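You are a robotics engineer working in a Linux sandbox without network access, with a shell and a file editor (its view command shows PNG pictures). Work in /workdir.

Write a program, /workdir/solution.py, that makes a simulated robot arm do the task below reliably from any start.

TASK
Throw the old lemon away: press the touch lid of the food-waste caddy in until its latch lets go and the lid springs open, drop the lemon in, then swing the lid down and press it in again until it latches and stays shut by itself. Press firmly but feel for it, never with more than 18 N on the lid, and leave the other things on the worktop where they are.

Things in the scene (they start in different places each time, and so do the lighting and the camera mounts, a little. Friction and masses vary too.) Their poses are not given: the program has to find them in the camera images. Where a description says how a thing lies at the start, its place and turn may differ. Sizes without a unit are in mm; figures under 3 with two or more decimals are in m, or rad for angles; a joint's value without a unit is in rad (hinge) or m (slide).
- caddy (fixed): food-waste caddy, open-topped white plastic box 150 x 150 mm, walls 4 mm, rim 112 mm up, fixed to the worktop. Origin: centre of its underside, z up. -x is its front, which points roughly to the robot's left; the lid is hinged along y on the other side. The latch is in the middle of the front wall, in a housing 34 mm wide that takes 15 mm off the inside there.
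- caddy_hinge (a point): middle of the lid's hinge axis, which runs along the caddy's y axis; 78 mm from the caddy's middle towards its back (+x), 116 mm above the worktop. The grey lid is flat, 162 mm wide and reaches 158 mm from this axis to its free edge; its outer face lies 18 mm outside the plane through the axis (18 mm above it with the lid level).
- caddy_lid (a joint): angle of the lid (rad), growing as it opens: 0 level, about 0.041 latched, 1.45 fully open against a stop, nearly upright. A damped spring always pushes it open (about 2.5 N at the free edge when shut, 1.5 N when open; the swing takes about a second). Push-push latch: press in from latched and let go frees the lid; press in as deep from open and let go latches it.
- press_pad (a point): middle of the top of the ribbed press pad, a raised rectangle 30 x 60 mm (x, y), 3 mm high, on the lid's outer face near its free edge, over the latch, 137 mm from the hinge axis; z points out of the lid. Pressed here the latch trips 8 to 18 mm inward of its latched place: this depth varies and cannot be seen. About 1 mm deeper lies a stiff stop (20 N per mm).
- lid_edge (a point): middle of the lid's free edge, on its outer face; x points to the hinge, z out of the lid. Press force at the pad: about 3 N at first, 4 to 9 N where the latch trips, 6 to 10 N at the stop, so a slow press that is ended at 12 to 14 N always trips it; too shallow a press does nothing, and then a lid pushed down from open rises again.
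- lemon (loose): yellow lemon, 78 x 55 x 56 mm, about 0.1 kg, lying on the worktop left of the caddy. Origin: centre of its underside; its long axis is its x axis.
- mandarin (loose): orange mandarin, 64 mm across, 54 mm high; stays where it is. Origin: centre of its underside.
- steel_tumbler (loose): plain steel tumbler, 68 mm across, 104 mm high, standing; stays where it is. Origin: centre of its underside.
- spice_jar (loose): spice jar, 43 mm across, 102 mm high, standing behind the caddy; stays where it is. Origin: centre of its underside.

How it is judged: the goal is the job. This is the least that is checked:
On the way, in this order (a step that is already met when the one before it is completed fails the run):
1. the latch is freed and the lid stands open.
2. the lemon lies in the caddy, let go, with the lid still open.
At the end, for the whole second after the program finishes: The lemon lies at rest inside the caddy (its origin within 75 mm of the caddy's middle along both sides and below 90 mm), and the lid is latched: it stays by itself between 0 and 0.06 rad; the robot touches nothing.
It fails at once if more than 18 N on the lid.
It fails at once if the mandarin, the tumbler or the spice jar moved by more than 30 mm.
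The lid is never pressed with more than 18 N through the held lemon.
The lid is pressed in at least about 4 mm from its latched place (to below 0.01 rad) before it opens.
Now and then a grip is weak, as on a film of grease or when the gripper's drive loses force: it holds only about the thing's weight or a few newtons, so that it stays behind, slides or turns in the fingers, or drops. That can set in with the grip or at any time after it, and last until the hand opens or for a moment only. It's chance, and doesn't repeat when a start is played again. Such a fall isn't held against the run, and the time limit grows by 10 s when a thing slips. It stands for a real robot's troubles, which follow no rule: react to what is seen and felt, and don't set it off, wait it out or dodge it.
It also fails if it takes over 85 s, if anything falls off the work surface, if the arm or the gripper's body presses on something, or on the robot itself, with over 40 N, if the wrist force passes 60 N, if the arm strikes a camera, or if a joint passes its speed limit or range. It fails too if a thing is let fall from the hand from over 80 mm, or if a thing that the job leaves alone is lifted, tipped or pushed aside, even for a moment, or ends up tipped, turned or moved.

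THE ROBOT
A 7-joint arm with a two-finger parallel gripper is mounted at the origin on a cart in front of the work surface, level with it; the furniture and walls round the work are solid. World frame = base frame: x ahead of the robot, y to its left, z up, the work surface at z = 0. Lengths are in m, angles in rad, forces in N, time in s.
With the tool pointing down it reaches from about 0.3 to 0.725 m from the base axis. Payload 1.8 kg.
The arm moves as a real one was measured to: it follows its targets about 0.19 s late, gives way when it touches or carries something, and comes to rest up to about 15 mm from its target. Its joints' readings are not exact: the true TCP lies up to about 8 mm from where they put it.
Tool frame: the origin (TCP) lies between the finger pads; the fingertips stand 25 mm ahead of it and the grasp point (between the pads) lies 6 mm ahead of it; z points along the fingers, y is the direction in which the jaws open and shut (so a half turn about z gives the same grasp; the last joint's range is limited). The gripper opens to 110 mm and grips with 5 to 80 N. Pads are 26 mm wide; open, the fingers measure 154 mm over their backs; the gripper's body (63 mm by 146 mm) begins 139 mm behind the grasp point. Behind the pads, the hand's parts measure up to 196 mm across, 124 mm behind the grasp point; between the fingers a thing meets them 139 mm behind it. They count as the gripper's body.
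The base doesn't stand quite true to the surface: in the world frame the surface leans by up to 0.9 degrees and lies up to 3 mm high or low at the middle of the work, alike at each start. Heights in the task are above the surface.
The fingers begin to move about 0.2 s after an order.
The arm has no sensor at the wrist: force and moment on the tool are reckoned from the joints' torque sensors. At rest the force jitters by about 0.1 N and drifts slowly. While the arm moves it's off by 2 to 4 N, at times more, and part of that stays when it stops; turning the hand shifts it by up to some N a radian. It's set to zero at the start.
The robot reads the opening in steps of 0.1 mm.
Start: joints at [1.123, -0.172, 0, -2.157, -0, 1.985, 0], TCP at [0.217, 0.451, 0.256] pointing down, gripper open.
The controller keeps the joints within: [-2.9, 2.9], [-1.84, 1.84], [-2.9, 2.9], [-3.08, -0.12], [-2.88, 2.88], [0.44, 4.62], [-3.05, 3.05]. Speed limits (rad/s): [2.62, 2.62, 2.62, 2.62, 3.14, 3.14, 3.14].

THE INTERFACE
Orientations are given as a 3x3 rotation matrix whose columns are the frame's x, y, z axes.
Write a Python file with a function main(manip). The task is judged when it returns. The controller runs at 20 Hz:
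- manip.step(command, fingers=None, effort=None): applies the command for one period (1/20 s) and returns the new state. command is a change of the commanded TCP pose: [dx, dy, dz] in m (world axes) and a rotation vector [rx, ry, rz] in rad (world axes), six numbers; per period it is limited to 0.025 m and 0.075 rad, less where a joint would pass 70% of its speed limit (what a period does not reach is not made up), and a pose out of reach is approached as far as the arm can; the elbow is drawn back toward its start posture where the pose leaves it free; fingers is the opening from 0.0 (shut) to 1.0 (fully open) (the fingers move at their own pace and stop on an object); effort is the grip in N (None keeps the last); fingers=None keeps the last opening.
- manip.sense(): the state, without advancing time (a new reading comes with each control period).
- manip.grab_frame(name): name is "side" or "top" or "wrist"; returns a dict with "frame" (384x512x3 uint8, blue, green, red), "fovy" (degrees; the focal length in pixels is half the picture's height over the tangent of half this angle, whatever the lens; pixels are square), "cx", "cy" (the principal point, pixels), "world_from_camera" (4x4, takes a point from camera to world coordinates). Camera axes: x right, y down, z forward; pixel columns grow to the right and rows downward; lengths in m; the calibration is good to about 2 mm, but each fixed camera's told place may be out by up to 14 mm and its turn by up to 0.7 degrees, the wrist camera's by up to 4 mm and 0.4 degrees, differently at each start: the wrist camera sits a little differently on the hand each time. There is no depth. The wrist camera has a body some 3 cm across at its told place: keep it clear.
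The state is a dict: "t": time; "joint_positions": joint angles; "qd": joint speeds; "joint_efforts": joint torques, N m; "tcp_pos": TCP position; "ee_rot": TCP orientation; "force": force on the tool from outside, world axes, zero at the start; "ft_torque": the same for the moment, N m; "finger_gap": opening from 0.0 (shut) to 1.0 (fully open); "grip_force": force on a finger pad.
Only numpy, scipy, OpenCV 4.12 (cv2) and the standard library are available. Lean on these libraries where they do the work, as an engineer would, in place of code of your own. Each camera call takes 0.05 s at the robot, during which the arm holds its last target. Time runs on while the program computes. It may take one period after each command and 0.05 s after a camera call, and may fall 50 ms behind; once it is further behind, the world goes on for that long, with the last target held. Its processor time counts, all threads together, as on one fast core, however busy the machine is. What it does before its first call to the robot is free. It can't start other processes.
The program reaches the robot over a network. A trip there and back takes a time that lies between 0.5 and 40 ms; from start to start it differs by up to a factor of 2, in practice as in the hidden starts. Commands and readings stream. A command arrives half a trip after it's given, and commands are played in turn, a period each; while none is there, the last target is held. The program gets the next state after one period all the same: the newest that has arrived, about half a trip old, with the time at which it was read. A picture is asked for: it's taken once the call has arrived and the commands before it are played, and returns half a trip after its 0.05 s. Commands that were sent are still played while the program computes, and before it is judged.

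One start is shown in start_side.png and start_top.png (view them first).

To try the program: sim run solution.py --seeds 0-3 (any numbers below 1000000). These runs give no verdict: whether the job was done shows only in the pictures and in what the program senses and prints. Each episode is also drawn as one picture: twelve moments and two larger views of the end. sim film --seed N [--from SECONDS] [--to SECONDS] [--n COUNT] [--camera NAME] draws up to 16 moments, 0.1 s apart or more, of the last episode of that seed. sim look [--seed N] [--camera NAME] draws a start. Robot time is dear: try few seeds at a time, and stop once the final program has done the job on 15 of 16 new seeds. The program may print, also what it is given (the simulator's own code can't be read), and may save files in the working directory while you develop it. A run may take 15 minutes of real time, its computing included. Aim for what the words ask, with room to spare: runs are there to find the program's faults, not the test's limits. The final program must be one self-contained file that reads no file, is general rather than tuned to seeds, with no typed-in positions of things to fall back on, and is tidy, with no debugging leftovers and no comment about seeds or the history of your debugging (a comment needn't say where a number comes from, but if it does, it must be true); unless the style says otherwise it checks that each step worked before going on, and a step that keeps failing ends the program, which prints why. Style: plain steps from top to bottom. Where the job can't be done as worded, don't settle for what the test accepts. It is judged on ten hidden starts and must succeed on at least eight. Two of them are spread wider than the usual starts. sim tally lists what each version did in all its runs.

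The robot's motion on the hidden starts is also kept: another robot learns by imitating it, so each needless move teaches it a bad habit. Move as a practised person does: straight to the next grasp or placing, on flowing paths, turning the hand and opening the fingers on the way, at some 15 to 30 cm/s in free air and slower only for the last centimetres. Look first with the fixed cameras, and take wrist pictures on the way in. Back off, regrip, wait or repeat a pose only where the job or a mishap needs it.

View /workdir/start_side.png

View /workdir/start_top.png

```bash
cd /workdir; ls -la; sim --help; sim run --help; sim look --help; sim film --help; nproc; python3 -c "import cv2,scipy,numpy;print(cv2.__version__,scipy.__version__,numpy.__version__)"
```

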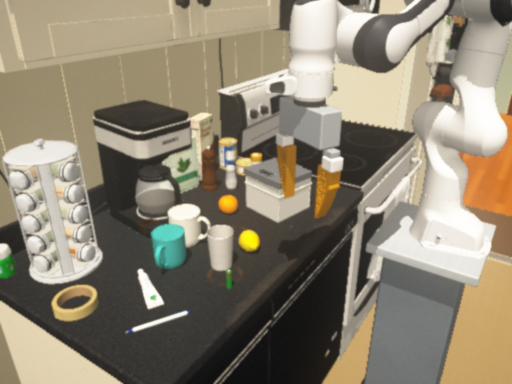

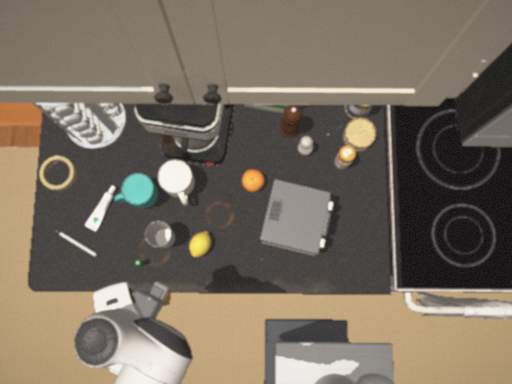

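```text
total 592
drwxr-xr-x  3 agent agent   4096 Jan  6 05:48 .
drwxr-xr-x 23 root  root    4096 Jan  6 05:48 ..
drwxr-xr-x  2 agent agent   4096 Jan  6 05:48 pics
-rw-r--r--  1 agent agent 278091 Jan  1  1970 start_side.png
-rw-r--r--  1 agent agent 312108 Jan  1  1970 start_top.png
usage: sim [-h] {run,look,film,tally} ...

positional arguments:
  {run,look,film,tally}

options:
  -h, --help            show this help message and exit
usage: sim run [-h] [--seeds SEEDS] [--film] program

positional arguments:
  program

options:
  -h, --help     show this help message and exit
  --seeds SEEDS
  --film
usage: sim look [-h] [--seed SEED] [--camera CAMERA]

options:
  -h, --help       show this help message and exit
  --seed SEED
  --camera CAMERA
usage: sim film [-h] [--seed SEED] [--from START] [--to STOP] [--n N]
                [--camera CAMERA]

options:
  -h, --help       show this help message and exit
  --seed SEED
  --from START
  --to STOP
  --n N
  --camera CAMERA
4
4.12.0 1.16.1 2.3.5
```

```bash
cd /workdir; for s in 0 1 2 3 4 5; do sim look --seed $s --camera top; done; sim look --seed 0 --camera wrist; sim look --seed 1; ls pics; sim tally
```

```text
picture: /workdir/pics/look_1.png
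picture: /workdir/pics/look_2.png
picture: /workdir/pics/look_3.png
picture: /workdir/pics/look_4.png
picture: /workdir/pics/look_5.png
picture: /workdir/pics/look_6.png
picture: /workdir/pics/look_7.png
picture: /workdir/pics/look_8.png
look_1.png
look_2.png
look_3.png
look_4.png
look_5.png
look_6.png
look_7.png
look_8.png
no runs yet
```

```bash
cd /workdir; python3 -c "
import cv2,numpy as np
ims=[cv2.imread(f'pics/look_{i}.png') for i in range(1,9)]
print([i.shape for i in ims])
cv2.imwrite('m.png',np.vstack([np.hstack(ims[0:3]),np.hstack(ims[3:6])]))
"
```

View /workdir/m.png

View /workdir/pics/look_7.png

```text
[(384, 512, 3), (384, 512, 3), (384, 512, 3), (384, 512, 3), (384, 512, 3), (384, 512, 3), (384, 512, 3), (384, 512, 3)]
```

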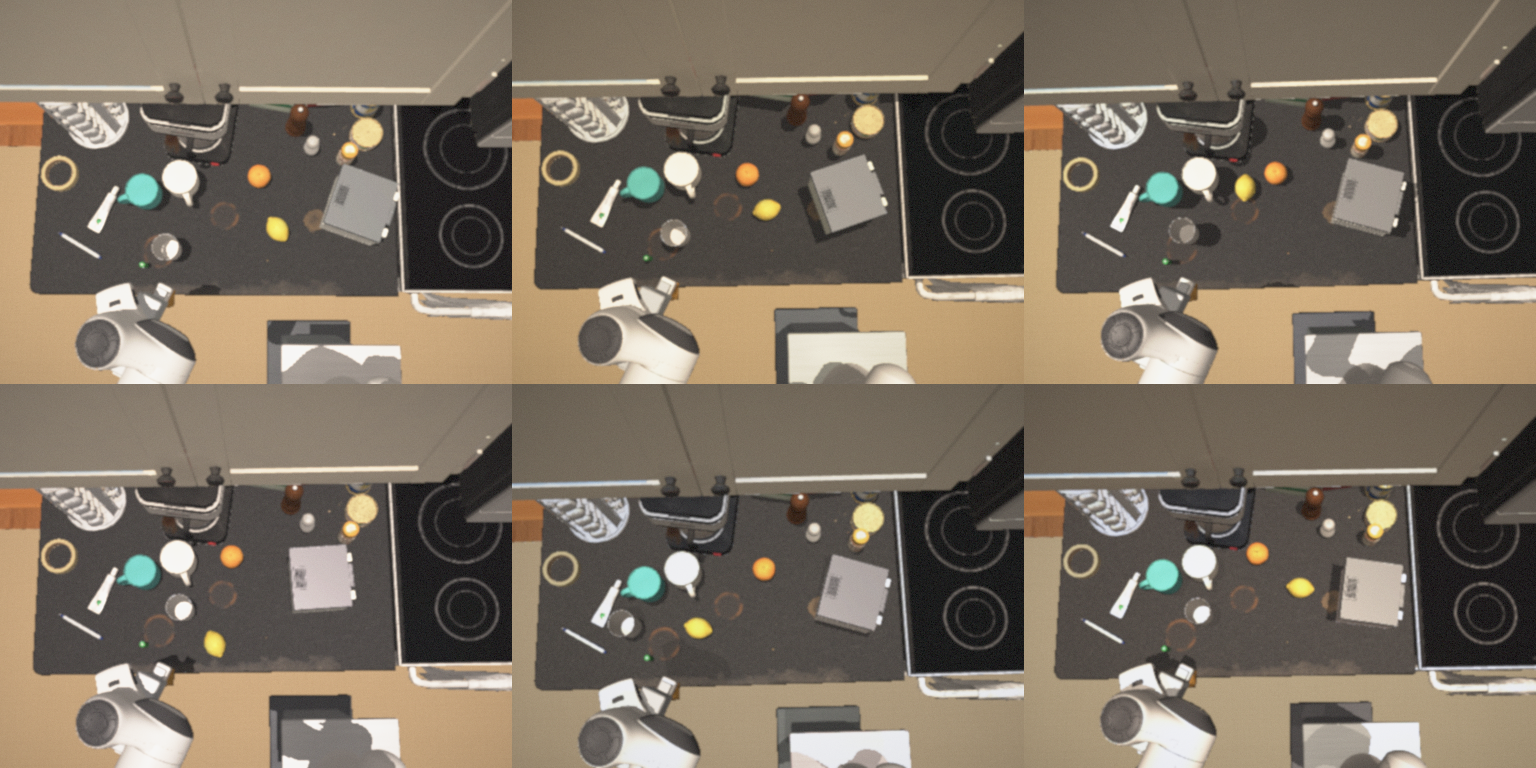

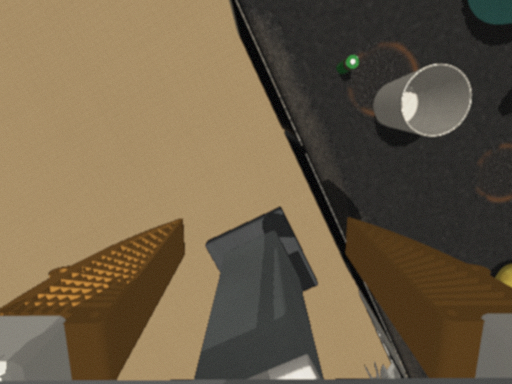

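```bash
cd /workdir; mkdir -p data; cat > probe.py <<'E'
import numpy as np, pickle, os
def main(manip):
    np.set_printoptions(precision=4,suppress=True)
    s=manip.sense()
    fr={n:manip.grab_frame(n) for n in ("top","side","wrist")}
    k=int(fr['top']['frame'].sum())%100000
    pickle.dump((s,fr),open(f'/workdir/data/start_{k}.pkl','wb'))
    print(k,s)
    T=np.eye(4);T[:3,:3]=s['ee_rot'];T[:3,3]=s['tcp_pos']
    for n,f in fr.items():
        print(n,{a:b for a,b in f.items() if a!='frame'})
    print(np.linalg.inv(T)@fr['wrist']['world_from_camera'])
E
time sim run probe.py --seeds 0-1; ls data
```

```text
seed 0: ran (1.56 s)
  peaks (forces smoothed over 0.04 s; joint_speed as a share of its limit): {'wrist_N': 0.03, 'joint_speed': 0.0}
  printed:
    30990 {'t': 0.0, 'joint_positions': array([ 1.123 , -0.1725, -0.0007, -2.1557, -0.    ,  1.9854,  0.    ]), 'qd': array([-0.0015, -0.0005, -0.0013, -0.0003,  0.0005,  0.0018,  0.0001]), 'joint_efforts': array([ -0.0334, -27.1446,  -0.1722,  24.8101,   0.7325,   2.5368,
            -0.039 ]), 'tcp_pos': array([0.217 , 0.4511, 0.257 ]), 'ee_rot': array([[ 0.4336,  0.9011,  0.0008],
           [ 0.9011, -0.4336,  0.0019],
           [ 0.0021, -0.0001, -1.    ]]), 'force': array([0., 0., 0.]), 'ft_torque': array([-0.0015, -0.0009, -0.0022]), 'grip_force': 0.0, 'finger_gap': 1.0001719457013574}
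    top {'fovy': 41.72136090591016, 'cx': 255.23931360357744, 'cy': 203.33392308109092, 'world_from_camera': array([[-0.0031, -0.9854,  0.1702,  0.2999],
           [-0.9999,  0.0053,  0.0127,  0.214 ],
           [-0.0134, -0.1701, -0.9853,  1.4065],
           [ 0.    ,  0.    ,  0.    ,  1.    ]])}
    side {'fovy': 47.811836639080234, 'cx': 259.3721785597746, 'cy': 189.66893774472314, 'world_from_camera': array([[-0.8329, -0.2254,  0.5054, -0.1738],
           [-0.553 ,  0.3757, -0.7437,  1.1964],
           [-0.0222, -0.8989, -0.4376,  0.6783],
           [ 0.    ,  0.    ,  0.    ,  1.    ]])}
    wrist {'fovy': 58.98589609187779, 'cx': 258.70104813597464, 'cy': 198.83212676340696, 'world_from_camera': array([[ 0.9006, -0.4242, -0.0947,  0.2457],
           [-0.4346, -0.8791, -0.1959,  0.5171],
           [-0.0002,  0.2176, -0.976 ,  0.4523],
           [ 0.    ,  0.    ,  0.    ,  1.    ]])}
    [[-0.0012 -0.9756 -0.2196  0.0723]
     [ 1.     -0.0011 -0.0003 -0.0028]
     [ 0.0001 -0.2196  0.9756 -0.1952]
     [ 0.      0.      0.      1.    ]]
seed 1: ran (1.51 s)
  peaks (forces smoothed over 0.04 s; joint_speed as a share of its limit): {'wrist_N': 0.03, 'joint_speed': 0.0}
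  printed:
    58220 {'t': 0.0, 'joint_positions': array([ 1.123 , -0.1725, -0.0007, -2.1557,  0.    ,  1.9854, -0.    ]), 'qd': array([-0.0012,  0.    ,  0.0014,  0.0009,  0.0007,  0.0008,  0.0005]), 'joint_efforts': array([ -0.0304, -27.1221,  -0.1614,  24.8368,   0.7525,   2.5454,
            -0.0394]), 'tcp_pos': array([0.217 , 0.4511, 0.257 ]), 'ee_rot': array([[ 0.4336,  0.9011,  0.0008],
           [ 0.9011, -0.4336,  0.0019],
           [ 0.0021, -0.0001, -1.    ]]), 'force': array([0., 0., 0.]), 'ft_torque': array([ 0.0022, -0.0049,  0.0015]), 'grip_force': 0.0, 'finger_gap': 1.0001719457013574}
    top {'fovy': 41.72136090591016, 'cx': 255.23931360357744, 'cy': 203.33392308109092, 'world_from_camera': array([[-0.0188, -0.989 ,  0.1467,  0.2898],
           [-0.9997,  0.021 ,  0.0135,  0.2065],
           [-0.0164, -0.1464, -0.9891,  1.3955],
           [ 0.    ,  0.    ,  0.    ,  1.    ]])}
    side {'fovy': 47.811836639080234, 'cx': 259.3721785597746, 'cy': 189.66893774472314, 'world_from_camera': array([[-0.844 , -0.2319,  0.4837, -0.1561],
           [-0.5362,  0.389 , -0.7491,  1.2002],
           [-0.0145, -0.8916, -0.4527,  0.7025],
           [ 0.    ,  0.    ,  0.    ,  1.    ]])}
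    wrist {'fovy': 58.98589609187779, 'cx': 258.70104813597464, 'cy': 198.83212676340696, 'world_from_camera': array([[ 0.9006, -0.4242, -0.0947,  0.2457],
           [-0.4346, -0.8791, -0.1959,  0.5171],
           [-0.0002,  0.2176, -0.976 ,  0.4523],
           [ 0.    ,  0.    ,  0.    ,  1.    ]])}
    [[-0.0012 -0.9756 -0.2196  0.0723]
     [ 1.     -0.0011 -0.0003 -0.0028]
     [ 0.0001 -0.2196  0.9756 -0.1952]
     [ 0.      0.      0.      1.    ]]
2 run
start_30990.pkl
start_58220.pkl

real	0m7.039s
user	0m0.056s
sys	0m0.010s
```

```bash
cd /workdir; sed -i 's/^    print(k,s)/    print(k); return/' probe.py; rm data/*; sim run probe.py --seeds 0-19 | grep -E "^seed|^ +[0-9]+$" | paste - - | awk '{gsub(":","",$2); print $2,$NF}' | while read s k; do mv data/start_$k.pkl data/s$s.pkl; done; ls data
python3 -c "
import cv2,numpy as np,pickle
D=[pickle.load(open(f'data/s{i}.pkl','rb'))[1] for i in range(20)]
t=[d['top']['frame'][80:300,90:440] for d in D]
cv2.imwrite('m.png',np.vstack([np.hstack(t[i:i+4]) for i in range(0,20,4)]))
t=[cv2.resize(d['side']['frame'][80:300,150:430],None,fx=2.5,fy=2.5,interpolation=cv2.INTER_CUBIC) for d in D[:4]]
cv2.imwrite('m2.png',np.vstack([np.hstack(t[i:i+2]) for i in range(0,4,2)]))
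"
```

View /workdir/m.png

View /workdir/m2.png

```text
s0.pkl
s1.pkl
s10.pkl
s11.pkl
s12.pkl
s13.pkl
s14.pkl
s15.pkl
s16.pkl
s17.pkl
s18.pkl
s19.pkl
s2.pkl
s3.pkl
s4.pkl
s5.pkl
s6.pkl
s7.pkl
s8.pkl
s9.pkl
```

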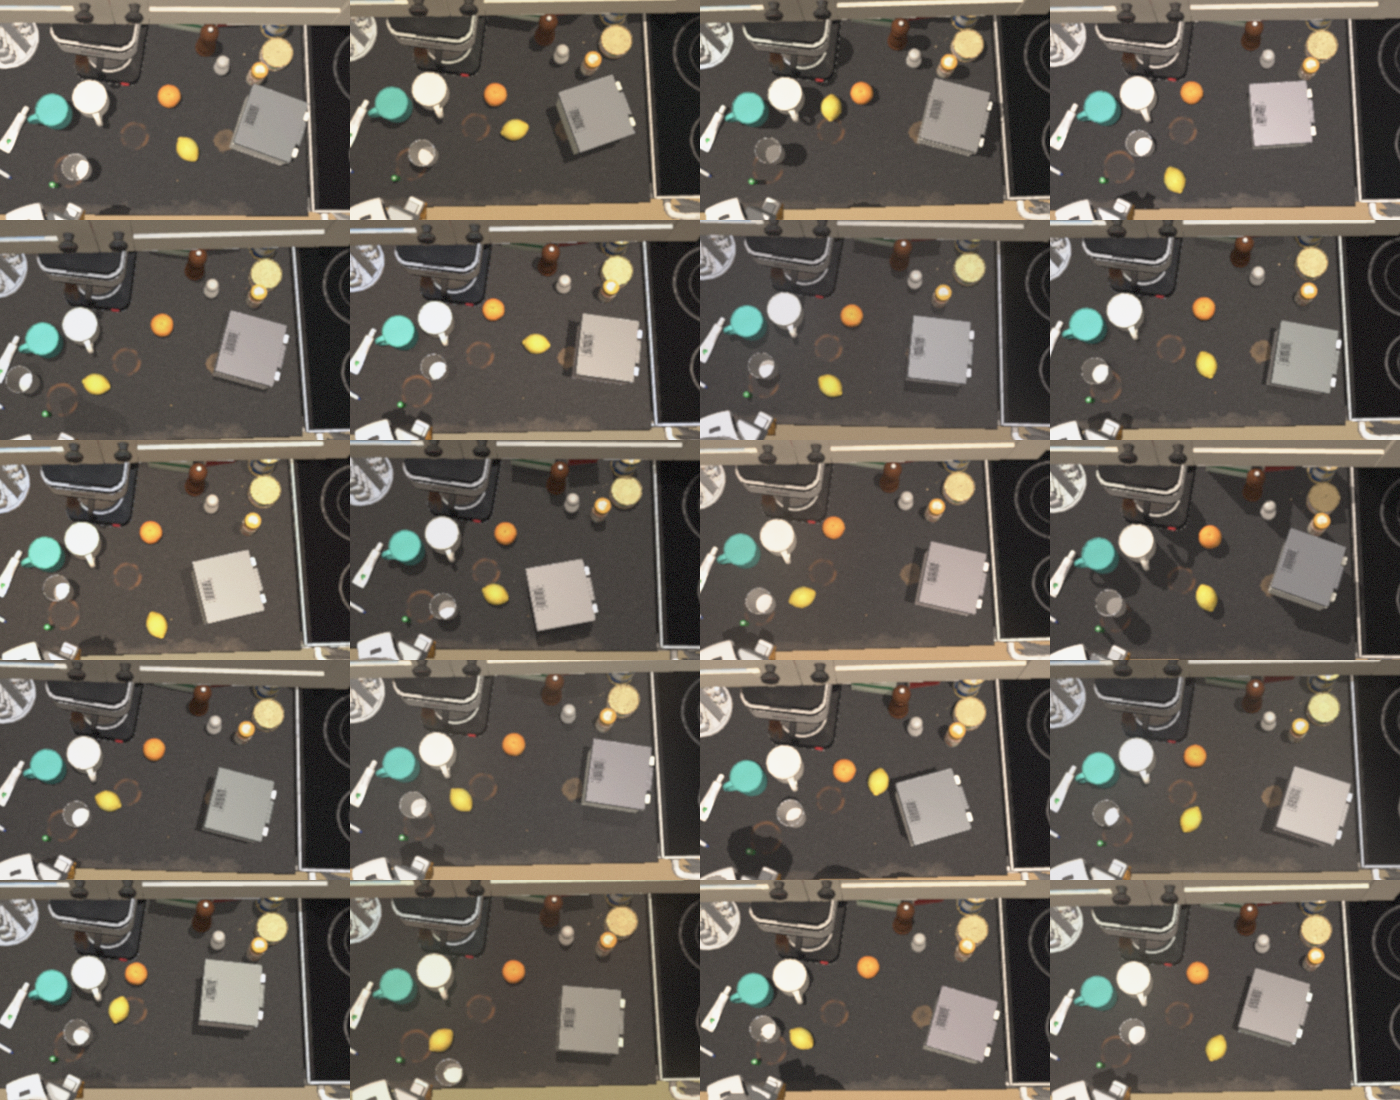

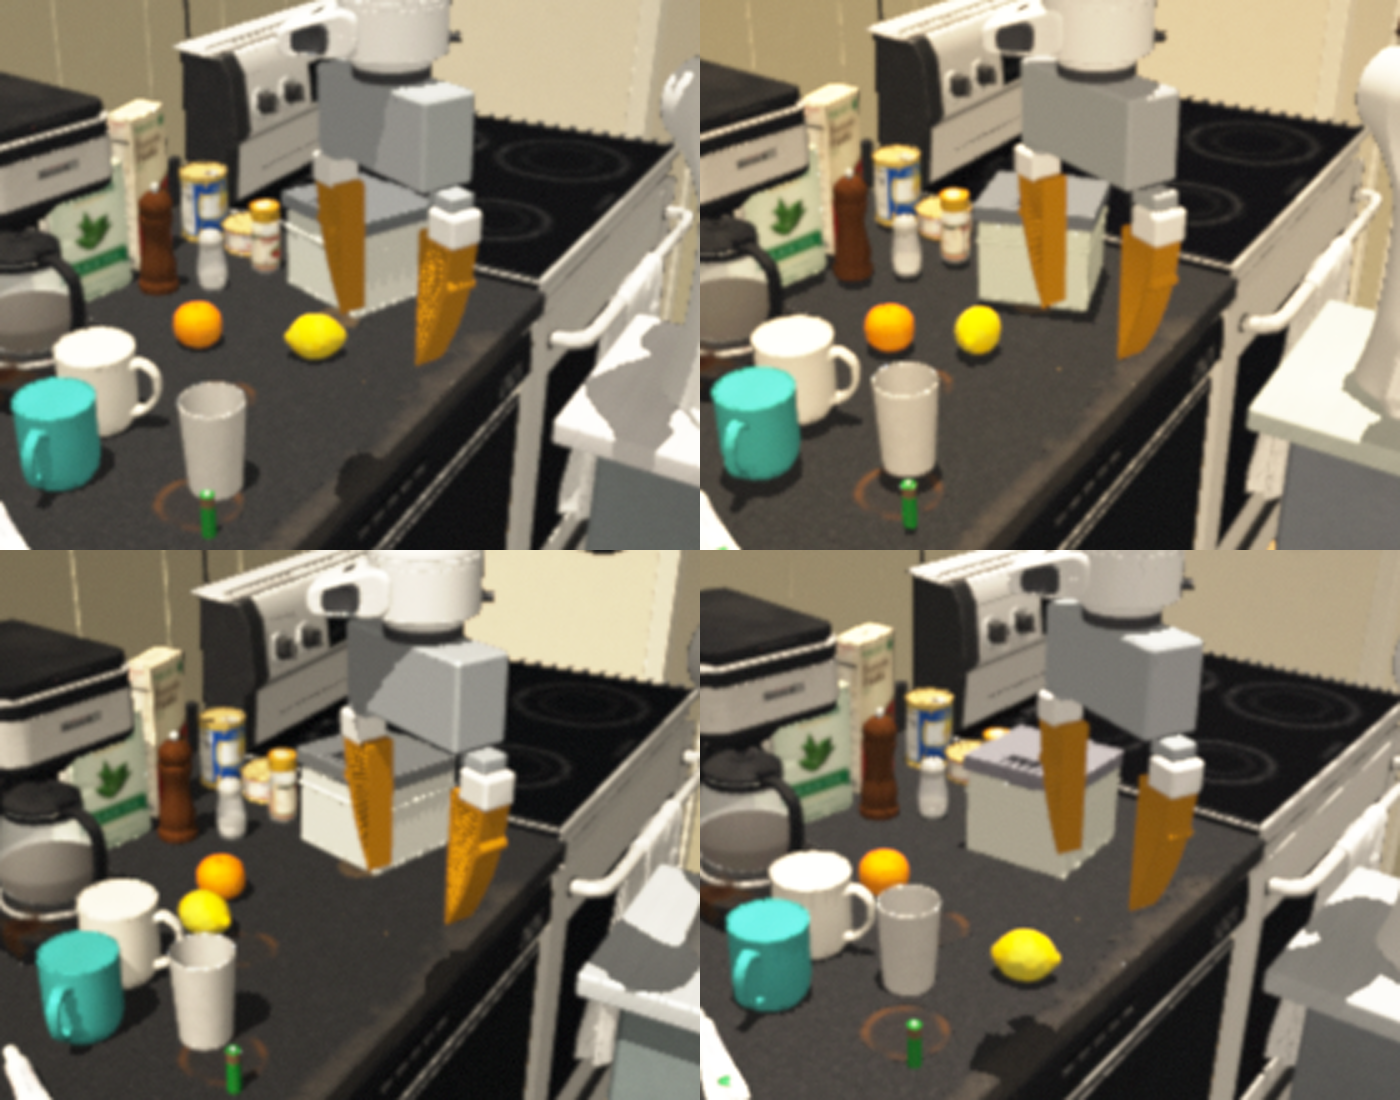

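```bash
cd /workdir; cat > u.py <<'E'
import cv2,numpy as np,pickle
np.set_printoptions(precision=4,suppress=True,linewidth=160)
def load(i): return pickle.load(open(f'data/s{i}.pkl','rb'))[1]
def foc(f): return 192/np.tan(np.radians(f['fovy'])/2)
def proj(f,P):
    T=np.array(f['world_from_camera']);c=(P-T[:3,3])@T[:3,:3]
    return c[...,:2]/c[...,2:]*foc(f)+[f['cx'],f['cy']]
def ray(f,uv):
    T=np.array(f['world_from_camera']);return T[:3,3],T[:3,:3]@np.array([(uv[0]-f['cx'])/foc(f),(uv[1]-f['cy'])/foc(f),1])
def tri(*rs):
    A=np.zeros((3,3));b=np.zeros(3)
    for o,d in rs:
        d=d/np.linalg.norm(d);M=np.eye(3)-np.outer(d,d);A+=M;b+=M@o
    return np.linalg.solve(A,b)
def rect(f,z,x=(.25,.8),y=(-.2,.55),r=.001):
    X,Y=np.meshgrid(np.arange(x[1],x[0],-r),np.arange(y[1],y[0],-r),indexing='ij')
    uv=proj(f,np.dstack([X,Y,0*X+z])).astype(np.float32)
    im=cv2.remap(f['frame'],uv,None,cv2.INTER_CUBIC)
    for a in np.arange(-3,9)/10:
        for b in np.arange(-3,9)/10: cv2.circle(im,(round((y[1]-b)/r),round((x[1]-a)/r)),2 if b else 4,(0,0,255),-1)
    return im
E
python3 -c "
from u import *
t=[rect(load(i)['top'],.03) for i in (2,14,12,11)]
cv2.imwrite('m.png',np.vstack([np.hstack(t[i:i+2]) for i in range(0,4,2)]))
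d=load(14)
cv2.imwrite('m2.png',cv2.resize(np.vstack([d['side']['frame'],d['top']['frame']]),None,fx=2,fy=2,interpolation=cv2.INTER_CUBIC))
"
```

View /workdir/m.png

View /workdir/m2.png

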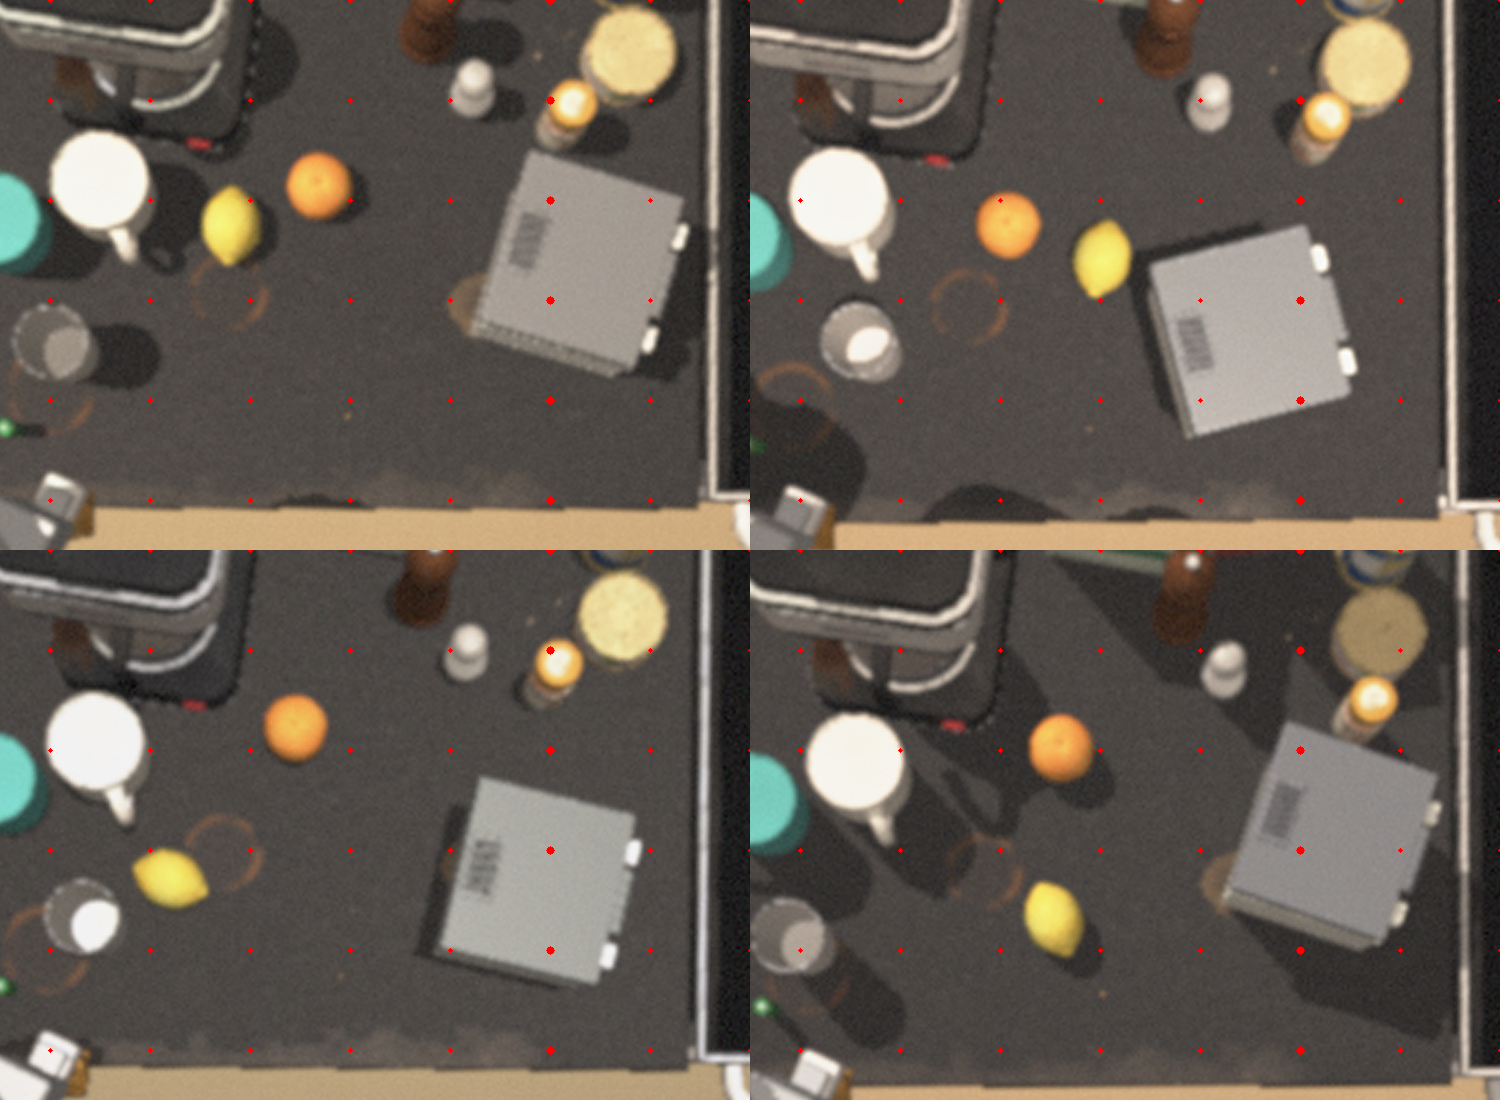

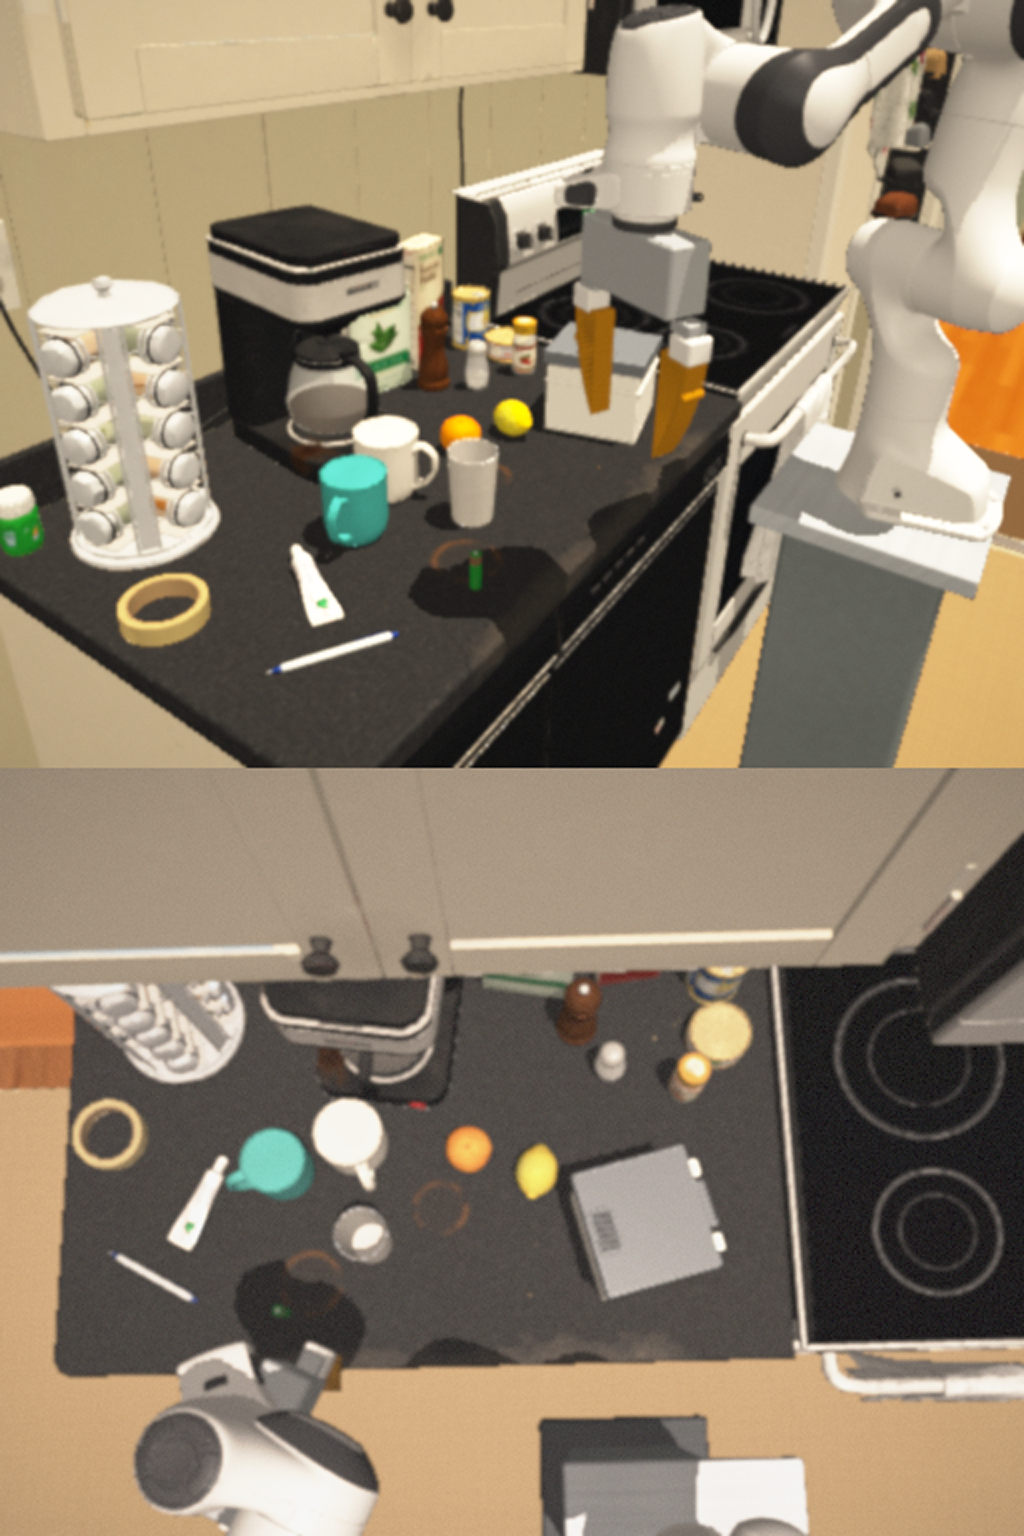

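```bash
cd /workdir; python3 -c "
from u import *
d=load(14);t=d['top'];s=d['side']
def T(a,b): return tri(ray(t,(a[0]/2,(a[1]-768)/2)),ray(s,(b[0]/2,b[1]/2)))
print('knob',T((320,962),(402,10)),T((420,958),(443,8)))
print('coffee corner',T((432,1010),(398,235)), 'mug',T((347,1132),(386,432)),'mughandle',T((370,1185),(436,460)),'tumb',T((360,1234),(472,450)),'lemon',T((537,1172),(513,418)),'jar',T((694,1067),(525,322)),'pepper',T((584,990),(436,305)),'salt',T((611,1056),(477,343)), 'green',T((280,1310),(475,555)))
o,d1=ray(s,(25,68));_,d2=ray(s,(290,35));n=np.cross(d1,d2)
for uv in [(30,108),(250,103),(440,98)]:
    o2,dd=ray(t,uv);print(o2+dd*((o-o2)@n)/(dd@n))
"
```

```text
knob [0.5955 0.3712 0.6366] [0.5974 0.2909 0.6365]
coffee corner [0.6668 0.3127 0.3375] mug [0.5848 0.4479 0.1065] mughandle [0.5192 0.4221 0.0725] tumb [0.4494 0.4287 0.1145] lemon [0.5419 0.1985 0.0336] jar [ 0.6651 -0.0142  0.1015] pepper [0.7538 0.1317 0.1587] salt [0.6886 0.096  0.0912] green [0.358  0.5442 0.0572]
[0.6209 0.6284 0.5438]
[0.6225 0.2293 0.5374]
[ 0.6253 -0.1145  0.5316]
```

```bash
cd /workdir; cat >> u.py <<'E'
def fk(q):
    dh=[(0,.333,0),(0,0,-1),(0,.316,1),(.0825,0,1),(-.0825,.384,-1),(0,0,1),(.088,0,1),(0,.107,0)]
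    T=np.eye(4);out=[]
    for (a,d,al),t in zip(dh,list(q)+[0]):
        al*=np.pi/2;c,s,ca,sa=np.cos(t),np.sin(t),np.cos(al),np.sin(al)
        T=T@np.array([[c,-s,0,a],[s*ca,c*ca,-sa,-d*sa],[s*sa,c*sa,ca,d*ca],[0,0,0,1]]);out.append(T)
    return out
E
python3 -c "
from u import *
print([T[:3,3] for T in fk([1.123 , -0.1725, -0.0007, -2.1557, 0,  1.9854,0])][-4:])
t=load(14)['top']
def R(a): return ray(t,(a[0]/2,(a[1]-768)/2))
for a in [(918,965),(1024,810)]:
    o,d=R(a);p=o+d*(.622-o[0])/d[0];print(p)
for a in [(930,1040),(1024,935),(915,1000)]:
    o,d=R(a);print(o+d*(p[1]-o[1])/d[1])
for i in range(20):
    d=load(i);w=d['wrist']['frame'];h=cv2.cvtColor(w,cv2.COLOR_BGR2HSV)
    g=cv2.cvtColor(d['top']['frame'],cv2.COLOR_BGR2GRAY)
t=[load(i)['wrist']['frame'][170:] for i in range(12)]
cv2.imwrite('m.png',np.vstack([np.hstack(t[i:i+3]) for i in range(0,12,3)]))
s,d=pickle.load(open('data/s0.pkl','rb'))
print(proj(d['wrist'],s['tcp_pos']+np.array([[x,y,.025] for x in (-.013,0,.013) for y in (-.055,.055)])@s['ee_rot'].T))
"
```

View /workdir/m.png

```text
[array([0.1786, 0.3712, 0.5801]), array([0.1786, 0.3712, 0.5801]), array([0.2168, 0.4505, 0.5803]), array([0.2169, 0.4507, 0.4733])]
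[ 0.622  -0.147   0.5351]
[ 0.622  -0.1205  0.7917]
[ 0.5272 -0.1205  0.6088]
[ 0.5437 -0.1205  0.7729]
[ 0.5698 -0.1205  0.5868]
[[182.9695 249.5852]
 [342.8761 249.4166]
 [182.0102 231.55  ]
 [343.8959 231.3764]
 [181.0268 213.0628]
 [344.9414 212.8839]]
```

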